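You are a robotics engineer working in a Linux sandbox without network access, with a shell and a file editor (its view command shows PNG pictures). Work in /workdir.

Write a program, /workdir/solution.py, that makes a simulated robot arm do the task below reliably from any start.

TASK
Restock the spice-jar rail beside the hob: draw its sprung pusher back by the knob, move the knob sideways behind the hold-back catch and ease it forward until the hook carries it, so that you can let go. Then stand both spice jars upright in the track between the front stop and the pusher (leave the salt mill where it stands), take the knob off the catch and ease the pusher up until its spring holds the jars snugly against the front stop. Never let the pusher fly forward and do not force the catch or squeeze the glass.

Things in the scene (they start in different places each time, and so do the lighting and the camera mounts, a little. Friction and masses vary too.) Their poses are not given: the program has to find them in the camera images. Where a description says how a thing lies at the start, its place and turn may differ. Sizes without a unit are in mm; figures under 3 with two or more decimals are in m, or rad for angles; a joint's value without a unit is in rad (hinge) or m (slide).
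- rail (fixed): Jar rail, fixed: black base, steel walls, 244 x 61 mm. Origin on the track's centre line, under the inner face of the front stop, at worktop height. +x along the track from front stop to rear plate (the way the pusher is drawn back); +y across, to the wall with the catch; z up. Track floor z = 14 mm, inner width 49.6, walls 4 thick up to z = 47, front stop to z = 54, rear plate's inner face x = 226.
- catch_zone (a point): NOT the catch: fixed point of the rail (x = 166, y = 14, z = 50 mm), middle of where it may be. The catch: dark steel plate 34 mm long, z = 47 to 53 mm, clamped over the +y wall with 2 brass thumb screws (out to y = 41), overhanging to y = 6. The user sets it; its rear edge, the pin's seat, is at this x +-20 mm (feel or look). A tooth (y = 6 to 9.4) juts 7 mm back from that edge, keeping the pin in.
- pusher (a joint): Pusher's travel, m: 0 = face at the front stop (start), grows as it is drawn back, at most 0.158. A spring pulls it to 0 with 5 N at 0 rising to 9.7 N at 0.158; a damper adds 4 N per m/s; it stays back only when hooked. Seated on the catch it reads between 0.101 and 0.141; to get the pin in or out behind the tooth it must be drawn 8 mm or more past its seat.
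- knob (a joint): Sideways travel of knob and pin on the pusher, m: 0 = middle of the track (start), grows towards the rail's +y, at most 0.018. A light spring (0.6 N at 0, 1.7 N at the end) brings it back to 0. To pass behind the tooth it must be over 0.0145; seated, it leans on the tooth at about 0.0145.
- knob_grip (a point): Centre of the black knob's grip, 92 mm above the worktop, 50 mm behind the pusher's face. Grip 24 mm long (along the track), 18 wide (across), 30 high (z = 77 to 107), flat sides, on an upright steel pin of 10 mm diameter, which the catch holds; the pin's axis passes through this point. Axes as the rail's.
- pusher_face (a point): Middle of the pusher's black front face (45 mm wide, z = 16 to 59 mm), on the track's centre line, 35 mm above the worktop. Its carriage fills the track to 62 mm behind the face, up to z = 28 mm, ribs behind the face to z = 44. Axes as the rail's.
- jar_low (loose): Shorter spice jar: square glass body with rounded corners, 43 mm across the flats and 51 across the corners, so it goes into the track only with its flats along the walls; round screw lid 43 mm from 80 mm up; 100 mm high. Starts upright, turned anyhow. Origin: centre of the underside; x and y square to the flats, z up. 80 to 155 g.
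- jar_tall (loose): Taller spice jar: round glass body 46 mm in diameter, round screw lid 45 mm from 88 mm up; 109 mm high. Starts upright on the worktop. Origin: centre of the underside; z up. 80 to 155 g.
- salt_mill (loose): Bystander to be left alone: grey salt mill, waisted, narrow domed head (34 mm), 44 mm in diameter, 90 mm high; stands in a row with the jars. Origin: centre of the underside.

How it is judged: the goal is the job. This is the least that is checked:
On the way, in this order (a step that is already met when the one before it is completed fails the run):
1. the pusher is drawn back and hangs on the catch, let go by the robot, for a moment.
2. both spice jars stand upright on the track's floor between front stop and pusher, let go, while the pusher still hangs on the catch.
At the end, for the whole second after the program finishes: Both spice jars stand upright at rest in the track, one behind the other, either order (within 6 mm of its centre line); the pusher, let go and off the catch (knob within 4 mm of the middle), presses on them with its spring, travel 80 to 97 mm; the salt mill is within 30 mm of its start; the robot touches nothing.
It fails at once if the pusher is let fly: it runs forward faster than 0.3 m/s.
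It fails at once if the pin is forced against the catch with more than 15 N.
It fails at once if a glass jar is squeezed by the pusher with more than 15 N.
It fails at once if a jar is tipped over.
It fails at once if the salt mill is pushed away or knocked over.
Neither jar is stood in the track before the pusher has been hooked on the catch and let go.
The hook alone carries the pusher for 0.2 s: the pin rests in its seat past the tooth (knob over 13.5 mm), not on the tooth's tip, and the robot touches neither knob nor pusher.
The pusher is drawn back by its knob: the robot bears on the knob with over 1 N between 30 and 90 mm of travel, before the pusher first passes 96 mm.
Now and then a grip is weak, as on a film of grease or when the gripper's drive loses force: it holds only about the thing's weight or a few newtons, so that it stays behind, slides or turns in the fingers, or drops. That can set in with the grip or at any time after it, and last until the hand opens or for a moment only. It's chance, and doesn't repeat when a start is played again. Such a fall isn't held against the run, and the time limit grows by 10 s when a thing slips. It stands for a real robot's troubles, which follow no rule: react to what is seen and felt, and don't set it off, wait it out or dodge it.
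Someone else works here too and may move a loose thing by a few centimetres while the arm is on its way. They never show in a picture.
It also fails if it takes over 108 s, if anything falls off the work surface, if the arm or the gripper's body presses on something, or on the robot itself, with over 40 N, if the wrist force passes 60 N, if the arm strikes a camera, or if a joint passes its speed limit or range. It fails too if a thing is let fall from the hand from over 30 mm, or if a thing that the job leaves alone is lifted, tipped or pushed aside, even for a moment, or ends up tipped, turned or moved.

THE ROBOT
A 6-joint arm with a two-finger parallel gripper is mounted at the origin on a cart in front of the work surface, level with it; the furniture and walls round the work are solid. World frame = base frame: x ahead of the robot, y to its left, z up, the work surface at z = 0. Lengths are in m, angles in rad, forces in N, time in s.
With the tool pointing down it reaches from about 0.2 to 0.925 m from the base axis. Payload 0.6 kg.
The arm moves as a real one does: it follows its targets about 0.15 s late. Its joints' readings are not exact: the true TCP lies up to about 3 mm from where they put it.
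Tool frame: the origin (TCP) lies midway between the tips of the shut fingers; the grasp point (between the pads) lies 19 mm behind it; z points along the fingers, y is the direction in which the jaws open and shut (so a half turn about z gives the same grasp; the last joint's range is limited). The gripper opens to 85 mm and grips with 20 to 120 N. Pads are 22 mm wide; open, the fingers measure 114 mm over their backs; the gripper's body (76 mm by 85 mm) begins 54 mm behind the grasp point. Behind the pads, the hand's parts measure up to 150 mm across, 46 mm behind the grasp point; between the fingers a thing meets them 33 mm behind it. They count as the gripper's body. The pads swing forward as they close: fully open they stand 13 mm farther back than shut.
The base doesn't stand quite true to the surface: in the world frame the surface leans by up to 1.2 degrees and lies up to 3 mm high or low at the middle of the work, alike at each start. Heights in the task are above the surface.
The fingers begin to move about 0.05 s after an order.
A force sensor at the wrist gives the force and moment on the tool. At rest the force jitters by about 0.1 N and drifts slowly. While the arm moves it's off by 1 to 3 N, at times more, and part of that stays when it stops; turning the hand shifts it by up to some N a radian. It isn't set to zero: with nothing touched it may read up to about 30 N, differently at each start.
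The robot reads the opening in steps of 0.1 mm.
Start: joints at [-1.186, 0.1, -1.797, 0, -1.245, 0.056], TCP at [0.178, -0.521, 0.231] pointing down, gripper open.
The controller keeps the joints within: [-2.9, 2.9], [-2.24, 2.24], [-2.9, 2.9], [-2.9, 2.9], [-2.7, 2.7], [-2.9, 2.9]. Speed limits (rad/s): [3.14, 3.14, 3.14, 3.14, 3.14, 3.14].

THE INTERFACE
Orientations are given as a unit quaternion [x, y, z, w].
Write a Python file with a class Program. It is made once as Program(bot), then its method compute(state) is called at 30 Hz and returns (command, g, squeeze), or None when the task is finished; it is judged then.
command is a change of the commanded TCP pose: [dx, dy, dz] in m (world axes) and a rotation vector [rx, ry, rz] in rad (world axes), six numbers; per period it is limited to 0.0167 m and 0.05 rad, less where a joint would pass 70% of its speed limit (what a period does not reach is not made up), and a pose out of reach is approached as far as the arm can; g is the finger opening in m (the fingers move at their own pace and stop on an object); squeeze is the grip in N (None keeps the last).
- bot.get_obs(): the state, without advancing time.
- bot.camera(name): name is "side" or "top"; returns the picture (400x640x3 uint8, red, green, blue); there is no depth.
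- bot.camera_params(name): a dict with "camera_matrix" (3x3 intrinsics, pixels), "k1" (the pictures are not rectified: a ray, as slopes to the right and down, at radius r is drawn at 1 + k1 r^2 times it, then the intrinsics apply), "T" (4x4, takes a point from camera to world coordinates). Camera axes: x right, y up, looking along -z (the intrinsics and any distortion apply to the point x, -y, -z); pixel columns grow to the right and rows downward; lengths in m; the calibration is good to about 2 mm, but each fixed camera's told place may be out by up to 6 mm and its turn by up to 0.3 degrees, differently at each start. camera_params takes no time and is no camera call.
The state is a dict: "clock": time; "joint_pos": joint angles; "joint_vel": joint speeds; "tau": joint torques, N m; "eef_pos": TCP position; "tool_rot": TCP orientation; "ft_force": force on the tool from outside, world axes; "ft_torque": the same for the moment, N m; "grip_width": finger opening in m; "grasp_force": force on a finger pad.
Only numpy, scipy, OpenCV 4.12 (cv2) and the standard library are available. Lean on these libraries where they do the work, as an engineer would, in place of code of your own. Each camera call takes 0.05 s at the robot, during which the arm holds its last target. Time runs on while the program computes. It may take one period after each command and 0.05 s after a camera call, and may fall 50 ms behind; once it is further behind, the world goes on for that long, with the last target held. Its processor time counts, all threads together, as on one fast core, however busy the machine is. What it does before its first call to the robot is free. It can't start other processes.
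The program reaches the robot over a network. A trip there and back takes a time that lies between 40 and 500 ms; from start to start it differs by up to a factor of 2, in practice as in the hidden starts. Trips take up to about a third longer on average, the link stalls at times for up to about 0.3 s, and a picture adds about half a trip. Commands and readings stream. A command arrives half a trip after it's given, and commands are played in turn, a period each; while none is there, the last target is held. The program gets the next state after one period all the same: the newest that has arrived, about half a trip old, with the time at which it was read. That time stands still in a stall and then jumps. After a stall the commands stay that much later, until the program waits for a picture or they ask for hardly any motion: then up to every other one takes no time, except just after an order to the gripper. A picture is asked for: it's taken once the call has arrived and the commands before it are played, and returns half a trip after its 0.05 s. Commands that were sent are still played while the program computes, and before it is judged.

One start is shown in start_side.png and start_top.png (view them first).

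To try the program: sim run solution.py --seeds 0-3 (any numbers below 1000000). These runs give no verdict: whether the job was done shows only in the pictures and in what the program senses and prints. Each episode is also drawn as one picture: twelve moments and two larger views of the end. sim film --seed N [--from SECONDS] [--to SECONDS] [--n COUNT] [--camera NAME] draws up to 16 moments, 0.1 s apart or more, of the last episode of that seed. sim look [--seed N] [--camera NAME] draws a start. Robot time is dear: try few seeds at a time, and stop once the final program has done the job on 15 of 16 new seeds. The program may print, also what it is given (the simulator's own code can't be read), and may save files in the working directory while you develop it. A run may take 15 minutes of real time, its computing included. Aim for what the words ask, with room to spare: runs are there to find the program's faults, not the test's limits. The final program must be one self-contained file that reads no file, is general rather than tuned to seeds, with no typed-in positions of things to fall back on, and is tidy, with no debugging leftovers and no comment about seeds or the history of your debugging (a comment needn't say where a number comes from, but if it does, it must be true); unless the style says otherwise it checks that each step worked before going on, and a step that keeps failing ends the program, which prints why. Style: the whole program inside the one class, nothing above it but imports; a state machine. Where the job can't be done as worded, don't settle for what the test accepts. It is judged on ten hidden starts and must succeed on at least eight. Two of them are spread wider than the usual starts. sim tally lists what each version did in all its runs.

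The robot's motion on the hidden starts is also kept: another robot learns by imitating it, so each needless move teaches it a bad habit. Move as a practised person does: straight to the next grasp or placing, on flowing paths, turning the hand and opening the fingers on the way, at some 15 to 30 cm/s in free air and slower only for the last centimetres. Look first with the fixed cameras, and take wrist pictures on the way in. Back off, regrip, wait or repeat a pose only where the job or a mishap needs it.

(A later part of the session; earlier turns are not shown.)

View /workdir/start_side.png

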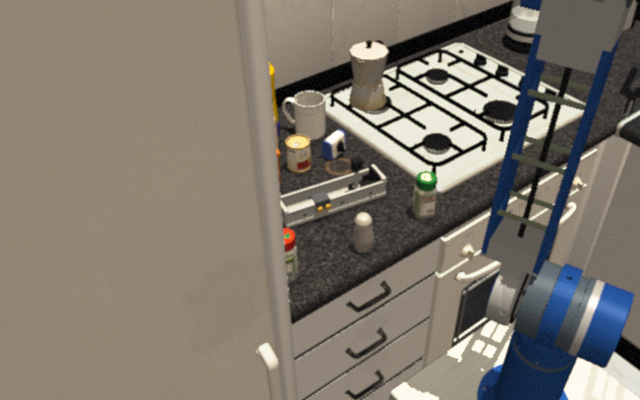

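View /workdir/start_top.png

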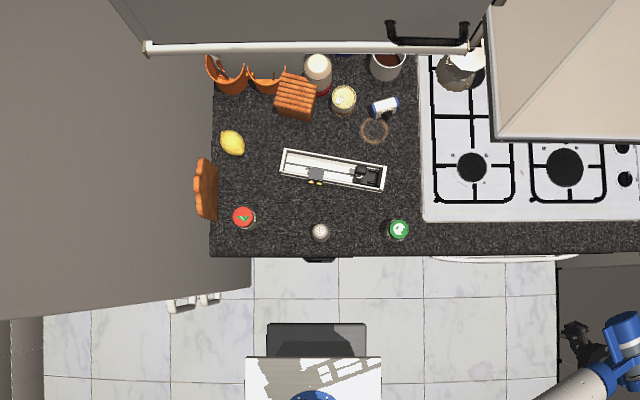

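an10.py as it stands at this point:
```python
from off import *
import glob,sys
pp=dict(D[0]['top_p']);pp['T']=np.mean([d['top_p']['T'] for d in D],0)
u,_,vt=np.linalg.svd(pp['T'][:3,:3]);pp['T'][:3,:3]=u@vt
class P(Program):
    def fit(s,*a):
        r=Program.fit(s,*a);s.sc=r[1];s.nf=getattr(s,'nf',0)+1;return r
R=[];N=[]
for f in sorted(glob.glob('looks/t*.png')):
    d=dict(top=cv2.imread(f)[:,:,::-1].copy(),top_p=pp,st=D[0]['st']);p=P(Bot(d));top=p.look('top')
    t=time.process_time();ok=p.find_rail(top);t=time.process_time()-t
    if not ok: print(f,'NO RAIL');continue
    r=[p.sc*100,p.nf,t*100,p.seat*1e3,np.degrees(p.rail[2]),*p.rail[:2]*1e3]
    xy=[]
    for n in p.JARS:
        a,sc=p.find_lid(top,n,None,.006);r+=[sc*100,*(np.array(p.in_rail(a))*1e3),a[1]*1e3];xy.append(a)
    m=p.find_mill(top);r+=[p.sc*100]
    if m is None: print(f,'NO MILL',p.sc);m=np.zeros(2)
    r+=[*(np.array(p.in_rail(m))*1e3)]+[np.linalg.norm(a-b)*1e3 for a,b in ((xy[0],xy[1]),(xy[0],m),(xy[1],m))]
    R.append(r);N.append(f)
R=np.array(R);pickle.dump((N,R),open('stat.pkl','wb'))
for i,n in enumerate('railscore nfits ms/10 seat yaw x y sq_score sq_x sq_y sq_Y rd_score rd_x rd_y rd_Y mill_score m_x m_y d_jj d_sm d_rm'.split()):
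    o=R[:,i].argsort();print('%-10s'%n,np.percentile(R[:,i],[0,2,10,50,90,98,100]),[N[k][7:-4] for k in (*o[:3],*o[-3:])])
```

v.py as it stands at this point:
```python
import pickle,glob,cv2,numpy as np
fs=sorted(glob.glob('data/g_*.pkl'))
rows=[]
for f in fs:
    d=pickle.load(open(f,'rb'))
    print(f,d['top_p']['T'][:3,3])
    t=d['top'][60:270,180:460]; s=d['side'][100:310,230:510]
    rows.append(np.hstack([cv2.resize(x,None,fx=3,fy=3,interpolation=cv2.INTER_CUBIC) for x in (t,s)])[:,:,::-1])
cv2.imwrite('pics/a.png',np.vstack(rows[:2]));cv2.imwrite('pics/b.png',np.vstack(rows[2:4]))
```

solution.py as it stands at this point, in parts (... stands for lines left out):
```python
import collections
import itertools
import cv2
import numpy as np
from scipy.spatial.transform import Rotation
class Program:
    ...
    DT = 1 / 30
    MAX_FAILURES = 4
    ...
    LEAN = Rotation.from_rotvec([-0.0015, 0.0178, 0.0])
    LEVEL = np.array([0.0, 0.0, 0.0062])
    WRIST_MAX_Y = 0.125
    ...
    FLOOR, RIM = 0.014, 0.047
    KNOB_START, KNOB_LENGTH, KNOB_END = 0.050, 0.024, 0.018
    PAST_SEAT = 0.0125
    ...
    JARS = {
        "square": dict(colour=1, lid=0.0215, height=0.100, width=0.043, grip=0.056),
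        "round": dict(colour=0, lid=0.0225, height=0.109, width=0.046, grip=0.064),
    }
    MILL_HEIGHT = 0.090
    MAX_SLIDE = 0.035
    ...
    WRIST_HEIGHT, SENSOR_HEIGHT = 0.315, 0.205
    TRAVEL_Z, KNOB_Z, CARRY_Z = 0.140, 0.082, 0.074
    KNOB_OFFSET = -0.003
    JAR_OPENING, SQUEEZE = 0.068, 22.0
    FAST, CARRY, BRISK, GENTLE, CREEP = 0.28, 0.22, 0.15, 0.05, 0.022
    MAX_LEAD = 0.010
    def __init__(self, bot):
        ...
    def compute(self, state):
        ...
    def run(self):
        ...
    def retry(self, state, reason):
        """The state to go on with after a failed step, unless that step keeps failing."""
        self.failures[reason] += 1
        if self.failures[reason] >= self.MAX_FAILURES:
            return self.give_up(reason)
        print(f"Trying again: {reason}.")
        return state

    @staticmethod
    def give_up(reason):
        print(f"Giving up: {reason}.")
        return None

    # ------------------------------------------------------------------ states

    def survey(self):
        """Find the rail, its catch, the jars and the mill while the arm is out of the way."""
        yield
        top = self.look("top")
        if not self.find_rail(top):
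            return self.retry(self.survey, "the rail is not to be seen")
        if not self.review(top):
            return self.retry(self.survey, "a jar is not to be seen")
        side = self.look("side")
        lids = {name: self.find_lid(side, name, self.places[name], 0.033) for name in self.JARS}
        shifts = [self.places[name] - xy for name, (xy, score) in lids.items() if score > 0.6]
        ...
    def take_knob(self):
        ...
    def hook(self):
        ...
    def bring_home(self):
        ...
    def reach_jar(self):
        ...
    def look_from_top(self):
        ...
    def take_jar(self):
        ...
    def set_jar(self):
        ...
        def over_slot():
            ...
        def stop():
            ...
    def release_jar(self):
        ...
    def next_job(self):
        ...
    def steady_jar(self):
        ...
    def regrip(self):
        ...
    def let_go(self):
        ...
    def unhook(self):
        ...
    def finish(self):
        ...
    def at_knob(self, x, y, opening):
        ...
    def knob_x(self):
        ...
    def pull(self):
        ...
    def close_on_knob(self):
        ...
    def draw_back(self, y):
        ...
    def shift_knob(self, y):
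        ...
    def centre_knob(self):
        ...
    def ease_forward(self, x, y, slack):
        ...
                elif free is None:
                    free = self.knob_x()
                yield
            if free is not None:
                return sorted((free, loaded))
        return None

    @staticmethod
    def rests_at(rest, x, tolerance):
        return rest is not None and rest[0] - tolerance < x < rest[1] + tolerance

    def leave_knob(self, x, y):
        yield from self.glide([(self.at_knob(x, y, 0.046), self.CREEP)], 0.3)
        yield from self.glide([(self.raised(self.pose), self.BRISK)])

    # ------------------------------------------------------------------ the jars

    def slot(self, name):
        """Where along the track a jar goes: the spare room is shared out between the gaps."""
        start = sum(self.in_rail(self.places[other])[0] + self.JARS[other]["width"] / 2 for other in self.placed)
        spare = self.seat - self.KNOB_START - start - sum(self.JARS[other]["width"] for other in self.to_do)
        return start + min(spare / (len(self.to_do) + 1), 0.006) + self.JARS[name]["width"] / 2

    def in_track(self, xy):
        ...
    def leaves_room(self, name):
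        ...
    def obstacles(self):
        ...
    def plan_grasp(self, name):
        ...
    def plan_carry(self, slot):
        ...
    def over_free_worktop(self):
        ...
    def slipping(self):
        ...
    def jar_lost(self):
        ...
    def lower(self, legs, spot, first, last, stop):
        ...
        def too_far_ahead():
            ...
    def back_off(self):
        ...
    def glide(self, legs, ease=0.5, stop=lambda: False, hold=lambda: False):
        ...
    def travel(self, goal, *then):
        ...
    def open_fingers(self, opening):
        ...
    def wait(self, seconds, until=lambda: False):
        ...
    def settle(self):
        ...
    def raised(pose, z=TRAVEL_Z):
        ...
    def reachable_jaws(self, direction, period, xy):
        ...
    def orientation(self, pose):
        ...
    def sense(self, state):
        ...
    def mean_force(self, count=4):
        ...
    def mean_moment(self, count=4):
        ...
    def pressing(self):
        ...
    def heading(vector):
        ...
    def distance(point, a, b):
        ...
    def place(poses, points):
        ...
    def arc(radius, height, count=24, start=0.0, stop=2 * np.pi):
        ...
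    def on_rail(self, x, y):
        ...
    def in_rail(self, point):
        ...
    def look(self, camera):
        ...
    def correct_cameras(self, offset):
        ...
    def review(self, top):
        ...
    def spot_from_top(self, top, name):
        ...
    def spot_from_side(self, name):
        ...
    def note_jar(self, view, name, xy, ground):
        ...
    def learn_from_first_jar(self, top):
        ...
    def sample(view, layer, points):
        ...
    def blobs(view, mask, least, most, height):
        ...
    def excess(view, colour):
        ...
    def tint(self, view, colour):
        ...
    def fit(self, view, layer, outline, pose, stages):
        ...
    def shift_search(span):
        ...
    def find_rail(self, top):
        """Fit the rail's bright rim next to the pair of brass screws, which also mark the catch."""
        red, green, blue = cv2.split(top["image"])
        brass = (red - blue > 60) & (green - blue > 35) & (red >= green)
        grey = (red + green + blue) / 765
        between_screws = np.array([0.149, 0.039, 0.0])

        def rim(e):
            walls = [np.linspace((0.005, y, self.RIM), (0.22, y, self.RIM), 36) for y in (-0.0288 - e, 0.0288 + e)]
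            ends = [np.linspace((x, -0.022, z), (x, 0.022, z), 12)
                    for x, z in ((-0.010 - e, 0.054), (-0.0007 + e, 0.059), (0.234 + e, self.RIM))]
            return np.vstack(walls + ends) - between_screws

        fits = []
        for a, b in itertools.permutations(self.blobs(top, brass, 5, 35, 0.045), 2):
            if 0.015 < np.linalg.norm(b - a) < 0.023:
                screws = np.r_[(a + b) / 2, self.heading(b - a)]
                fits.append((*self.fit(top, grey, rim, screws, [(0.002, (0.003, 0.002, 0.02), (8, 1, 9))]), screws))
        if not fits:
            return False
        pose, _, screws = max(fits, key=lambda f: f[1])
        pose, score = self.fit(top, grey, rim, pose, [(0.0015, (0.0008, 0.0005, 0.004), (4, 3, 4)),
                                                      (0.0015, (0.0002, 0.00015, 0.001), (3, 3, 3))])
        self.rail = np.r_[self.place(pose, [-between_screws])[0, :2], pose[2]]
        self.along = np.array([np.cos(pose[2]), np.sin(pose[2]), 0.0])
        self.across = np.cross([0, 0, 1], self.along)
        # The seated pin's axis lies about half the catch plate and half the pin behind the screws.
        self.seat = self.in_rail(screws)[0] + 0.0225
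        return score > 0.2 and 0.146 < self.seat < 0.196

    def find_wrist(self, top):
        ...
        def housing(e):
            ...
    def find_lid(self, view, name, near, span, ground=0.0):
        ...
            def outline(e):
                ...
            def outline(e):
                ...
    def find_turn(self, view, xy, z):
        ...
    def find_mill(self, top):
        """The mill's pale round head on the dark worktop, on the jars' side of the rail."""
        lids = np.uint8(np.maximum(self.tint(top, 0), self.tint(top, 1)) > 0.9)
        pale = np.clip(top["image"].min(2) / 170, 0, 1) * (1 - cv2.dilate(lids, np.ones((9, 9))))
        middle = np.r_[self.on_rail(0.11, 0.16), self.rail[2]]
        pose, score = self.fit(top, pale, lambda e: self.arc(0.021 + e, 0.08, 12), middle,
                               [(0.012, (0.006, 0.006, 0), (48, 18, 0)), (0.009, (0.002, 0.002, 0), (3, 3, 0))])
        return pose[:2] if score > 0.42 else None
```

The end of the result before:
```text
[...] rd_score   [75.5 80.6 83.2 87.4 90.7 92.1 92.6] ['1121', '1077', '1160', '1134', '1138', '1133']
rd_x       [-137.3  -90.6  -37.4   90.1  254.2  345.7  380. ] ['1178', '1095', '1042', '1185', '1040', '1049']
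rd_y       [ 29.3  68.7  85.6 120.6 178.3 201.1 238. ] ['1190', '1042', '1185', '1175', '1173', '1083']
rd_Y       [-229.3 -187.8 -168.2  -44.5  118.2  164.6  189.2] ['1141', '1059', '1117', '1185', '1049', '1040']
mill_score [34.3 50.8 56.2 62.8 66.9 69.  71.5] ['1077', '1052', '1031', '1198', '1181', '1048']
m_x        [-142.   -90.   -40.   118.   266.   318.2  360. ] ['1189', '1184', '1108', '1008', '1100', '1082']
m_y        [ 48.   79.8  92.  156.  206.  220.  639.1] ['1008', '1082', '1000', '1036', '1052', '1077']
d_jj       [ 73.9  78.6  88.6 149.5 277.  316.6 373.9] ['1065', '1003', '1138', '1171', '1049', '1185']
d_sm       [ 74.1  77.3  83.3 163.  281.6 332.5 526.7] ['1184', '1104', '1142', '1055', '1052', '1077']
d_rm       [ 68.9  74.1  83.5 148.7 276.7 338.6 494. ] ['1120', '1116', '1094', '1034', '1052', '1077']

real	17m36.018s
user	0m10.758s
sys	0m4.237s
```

```bash
cd /workdir; python3 - <<'E'
import cv2,numpy as np
ims=[]
for s in (1022,1046,1081,1169,1052,1077,1179,1037,1071,1111,1190,1076):
    im=cv2.resize(cv2.imread(f'looks/t{s}.png')[100:280,190:460],None,fx=2.2,fy=2.2,interpolation=cv2.INTER_CUBIC);cv2.putText(im,str(s),(5,25),0,.8,(0,255,255),2);ims.append(im)
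cv2.imwrite('pics/a.png',np.vstack([np.hstack(ims[i:i+3]) for i in range(0,12,3)]))
E
```

View /workdir/pics/a.png

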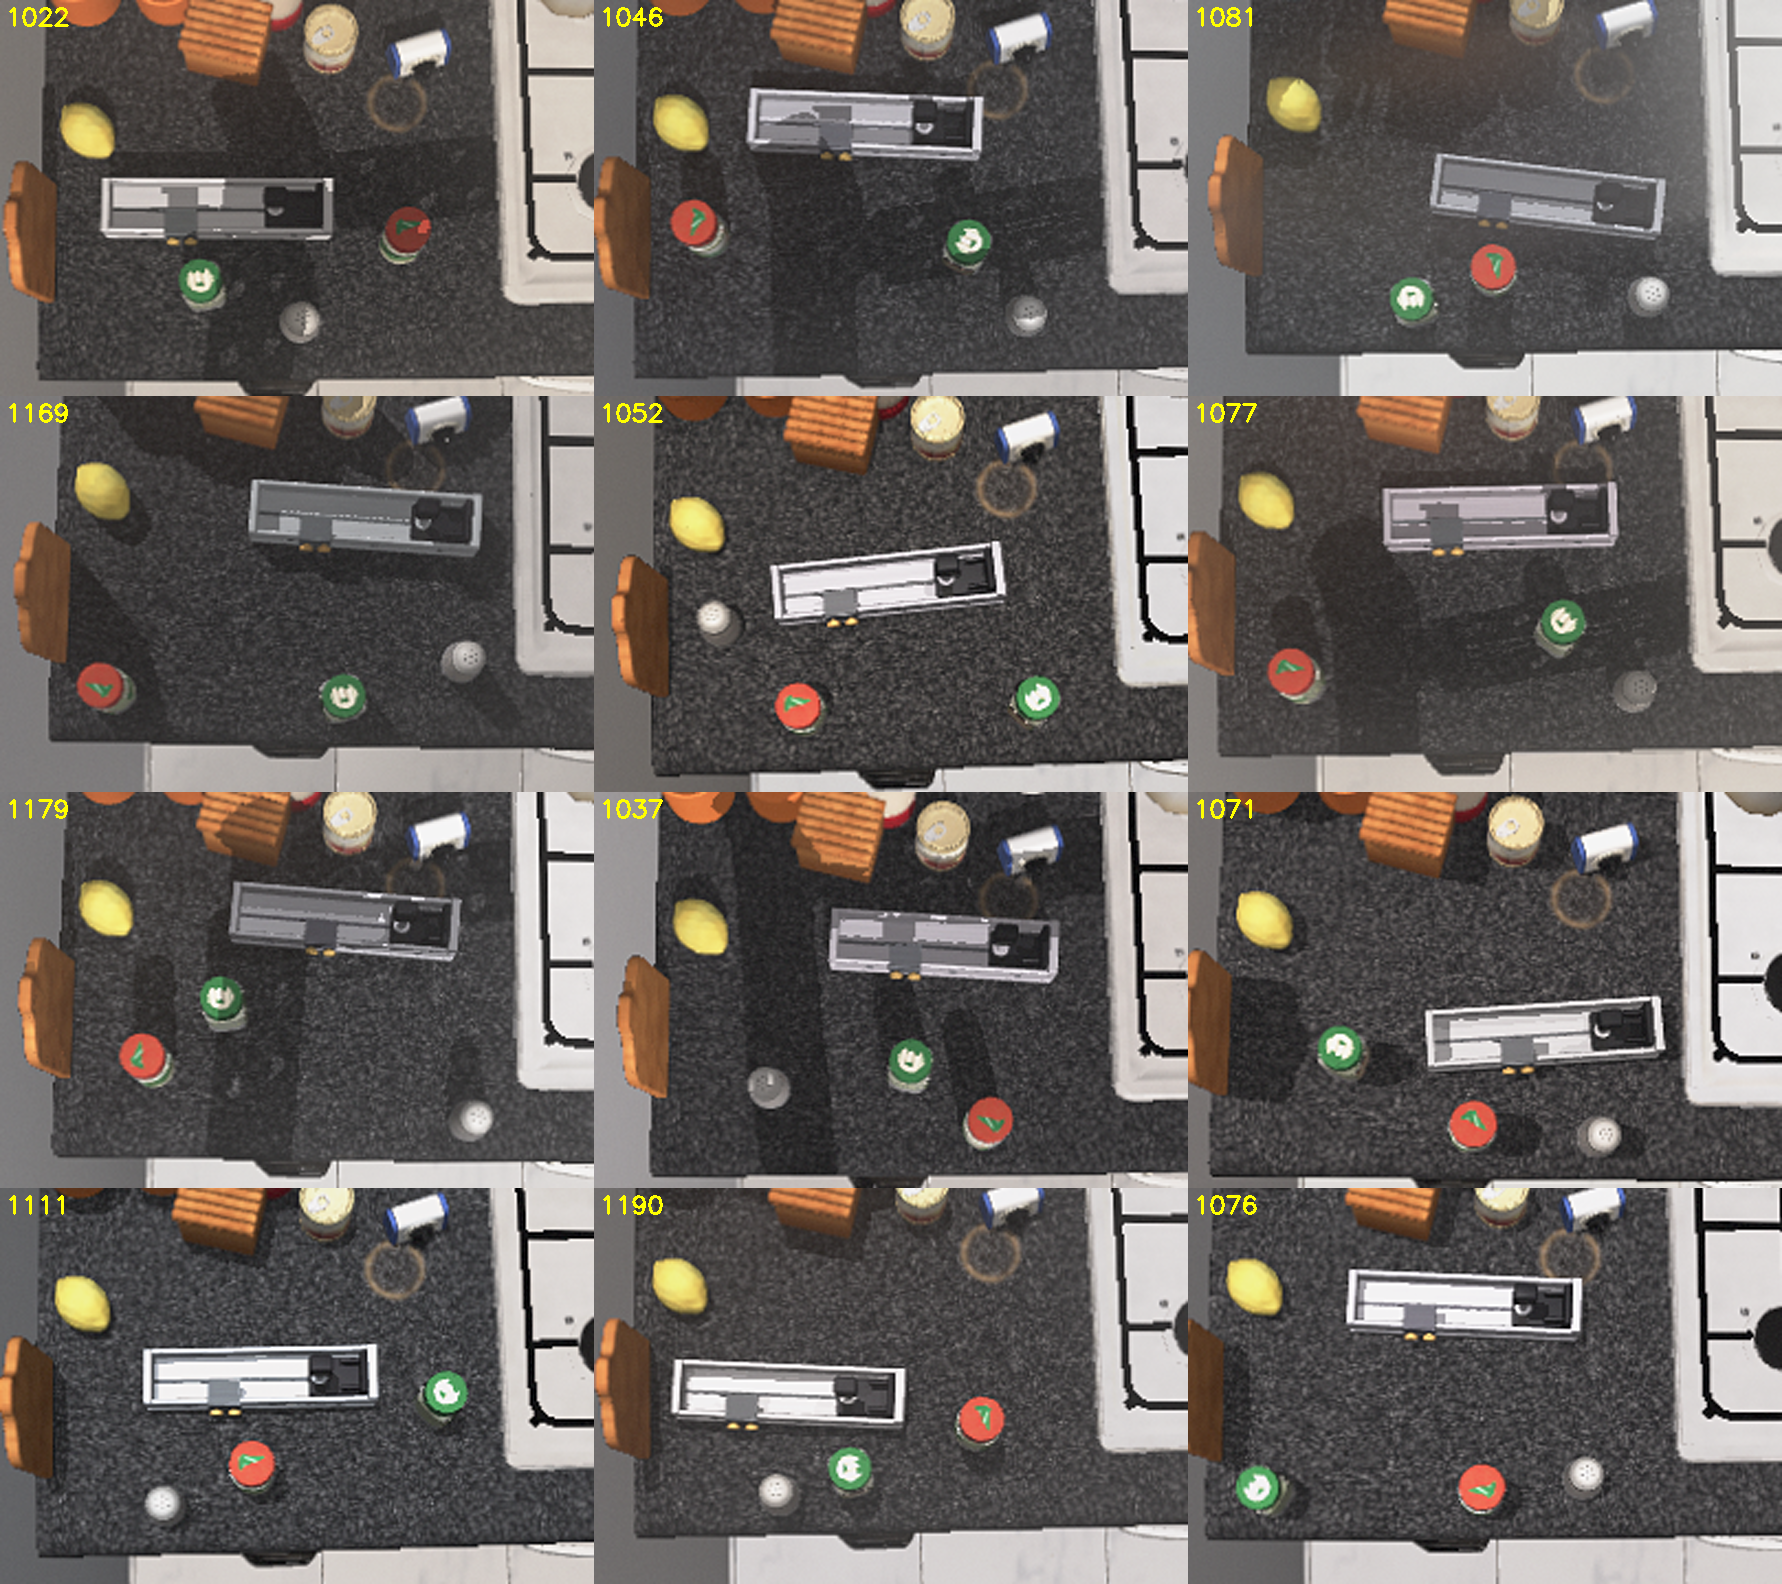

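```bash
cd /workdir; python3 - <<'E'
s=open('solution.py').read()
def rep(a,b):
    global s
    assert a in s,a
    s=s.replace(a,b)
rep("""        brass = (red - blue > 60) & (green - blue > 35) & (red >= green)
""","""        yellow = np.minimum(red, green) - blue
        brass = (yellow > np.maximum(0.45 * cv2.dilate(yellow, np.ones((5, 5))), 16)) & (red >= green)
""")
rep("""            walls = [np.linspace((0.005, y, self.RIM), (0.22, y, self.RIM), 36) for y in (-0.0288 - e, 0.0288 + e)]
""","""            walls = [np.linspace((0.005, y, self.RIM), (0.22, y, self.RIM), count)
                     for y, count in ((-0.0288 - e, 44), (0.0288 + e, 28))]
""")
rep("return score > 0.2 and","return score > 0.1 and")
i=s.index("    @staticmethod\n    def sample(");j=s.index("    @staticmethod\n    def blobs")
s=s[:i]+'''    @staticmethod
    def project(view, points):
        """The columns and rows at which the points appear."""
        rays = (points - view["eye"]).astype(np.float32) @ view["axes"].astype(np.float32)
        u, v = rays[..., 0] / rays[..., 2], rays[..., 1] / rays[..., 2]
        bend, K = 1 + np.float32(view["k1"]) * (u * u + v * v), view["K"].astype(np.float32)
        return K[0, 0] * u * bend + K[0, 2], K[1, 1] * v * bend + K[1, 2]

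    def sample(self, view, layer, points):
        return cv2.remap(layer, *self.project(view, points), cv2.INTER_LINEAR)

'''+s[j:]
i=s.index("        pale = np.clip(")
s=s[:i]+'''        pale = np.clip(top["image"].min(2) / 130, 0, 1) * (1 - cv2.dilate(lids, np.ones((9, 9))))
        corners = self.place(self.rail, [(x, y, 0.03) for x in (-0.016, 0.24) for y in (-0.038, 0.038)])
        cv2.fillConvexPoly(pale, cv2.convexHull(np.int32(np.transpose(self.project(top, corners)))), 0.45)
        middle = np.r_[self.on_rail(0.11, 0.13), self.rail[2]]
        pose, score = self.fit(top, pale, lambda e: self.arc(0.021 + e, 0.08, 12), middle,
                               [(0.012, (0.006, 0.006, 0), (48, 23, 0)), (0.009, (0.002, 0.002, 0), (3, 3, 0))])
        return pose[:2] if score > 0.3 else None
'''
open('solution.py','w').write(s)
E
python3 an10.py; cat > an11.py <<'E'
exec(open('an10.py').read().split('R=[];N=[]')[0])
N,R=pickle.load(open('stat.pkl','rb'));O=[]
for k in R[:,0].argsort()[:12]:
    d=dict(top=cv2.imread(N[k])[:,:,::-1].copy(),top_p=pp,st=D[0]['st']);p=P(Bot(d));v=p.look('top');p.find_rail(v)
    X,Y=np.meshgrid(np.arange(-.02,.245,.0005),np.arange(-.05,.05,.0005))
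    im=np.clip(1.4*p.sample(v,v['image'],p.place(p.rail,np.c_[X.ravel(),Y.ravel(),0*X.ravel()+.047]).reshape(*X.shape,3)),0,255).astype(np.uint8)
    im[::4,[40,int((p.seat-.005+.02)/.0005)]]=[255,0,0];im[[42,158],::4]=[255,0,0];O.append(im)
A=np.vstack([np.hstack(O[i:i+3]) for i in range(0,12,3)]);O=[]
for k in range(200):
    d=dict(top=cv2.imread(N[k])[:,:,::-1].copy(),top_p=pp,st=D[0]['st']);p=P(Bot(d));v=p.look('top');p.find_rail(v);m=p.find_mill(v)
    X,Y=np.meshgrid(np.arange(-26,27)*.0015,np.arange(-26,27)*.0015)
    O.append(p.sample(v,v['image'],np.stack([X+m[0],Y+m[1],0*X+.08],-1)).astype(np.uint8) if m is not None else np.zeros((53,53,3),np.uint8))
O+=[0*O[0]]*10
cv2.imwrite('pics/a.png',np.vstack([A]+[np.hstack(O[i:i+30]) for i in range(0,210,30)])[:,:,::-1])
E
python3 an11.py
```

View /workdir/pics/a.png

```text
railscore  [24.2 31.4 38.3 46.6 54.  57.3 61.5] ['1179', '1037', '1081', '1125', '1111', '1017']
nfits      [ 3.  3.  3.  5. 11. 19. 85.] ['1007', '1005', '1015', '1077', '1038', '1002']
ms/10      [  5.1   6.3   7.4  14.4  32.3  52.2 224.3] ['1097', '1048', '1089', '1038', '1077', '1002']
seat       [150.3 151.7 155.5 172.1 185.4 189.3 191.1] ['1132', '1055', '1015', '1030', '1077', '1097']
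yaw        [77.  78.1 79.  86.3 93.1 95.  95.9] ['1095', '1128', '1118', '1052', '1132', '1096']
x          [493.4 507.1 542.  590.2 641.3 653.  663.4] ['1002', '1160', '1100', '1182', '1199', '1024']
y          [-244.5 -232.7 -205.7 -158.9  -93.8  -54.6  -35.1] ['1174', '1183', '1011', '1184', '1190', '1178']
sq_score   [77.6 80.3 83.5 87.2 90.9 92.5 93.6] ['1046', '1033', '1016', '1007', '1000', '1163']
sq_x       [-159.9  -93.5  -22.8  121.1  288.1  344.1  367.9] ['1144', '1025', '1088', '1109', '1171', '1056']
sq_y       [ 10.8  41.9  83.6 112.5 166.2 209.3 217.9] ['1071', '1111', '1149', '1076', '1058', '1014']
sq_Y       [-222.3 -200.8 -146.4  -27.   127.3  162.4  196. ] ['1167', '1025', '1005', '1143', '1196', '1076']
rd_score   [75.5 79.7 82.9 87.3 90.7 92.1 92.6] ['1121', '1077', '1022', '1134', '1138', '1133']
rd_x       [-137.4  -89.6  -37.9   92.   263.4  349.3  380. ] ['1178', '1095', '1042', '1169', '1040', '1049']
rd_y       [ 29.2  56.5  85.1 120.3 179.3 201.5 238.3] ['1190', '1042', '1022', '1169', '1173', '1083']
rd_Y       [-229.3 -187.6 -166.7  -44.3  121.7  165.1  189.2] ['1141', '1059', '1117', '1185', '1049', '1040']
mill_score [36.1 43.4 48.4 56.2 63.5 66.6 68.2] ['1077', '1184', '1001', '1023', '1078', '1198']
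m_x        [-142.  -88.  -38.  116.  280.  356.  378.] ['1189', '1184', '1108', '1082', '1100', '1001']
m_y        [-12.  24.  88. 154. 204. 214. 224.] ['1001', '1077', '1076', '1043', '1159', '1036']
d_jj       [ 73.9  78.8  87.8 150.2 277.  315.3 373.9] ['1065', '1003', '1138', '1171', '1049', '1185']
d_sm       [ 73.   76.2  84.  163.  278.5 328.3 356.4] ['1184', '1104', '1161', '1052', '1033', '1055']
d_rm       [ 70.9  73.1  82.9 149.2 274.  336.5 367.6] ['1120', '1094', '1127', '1046', '1034', '1169']
```

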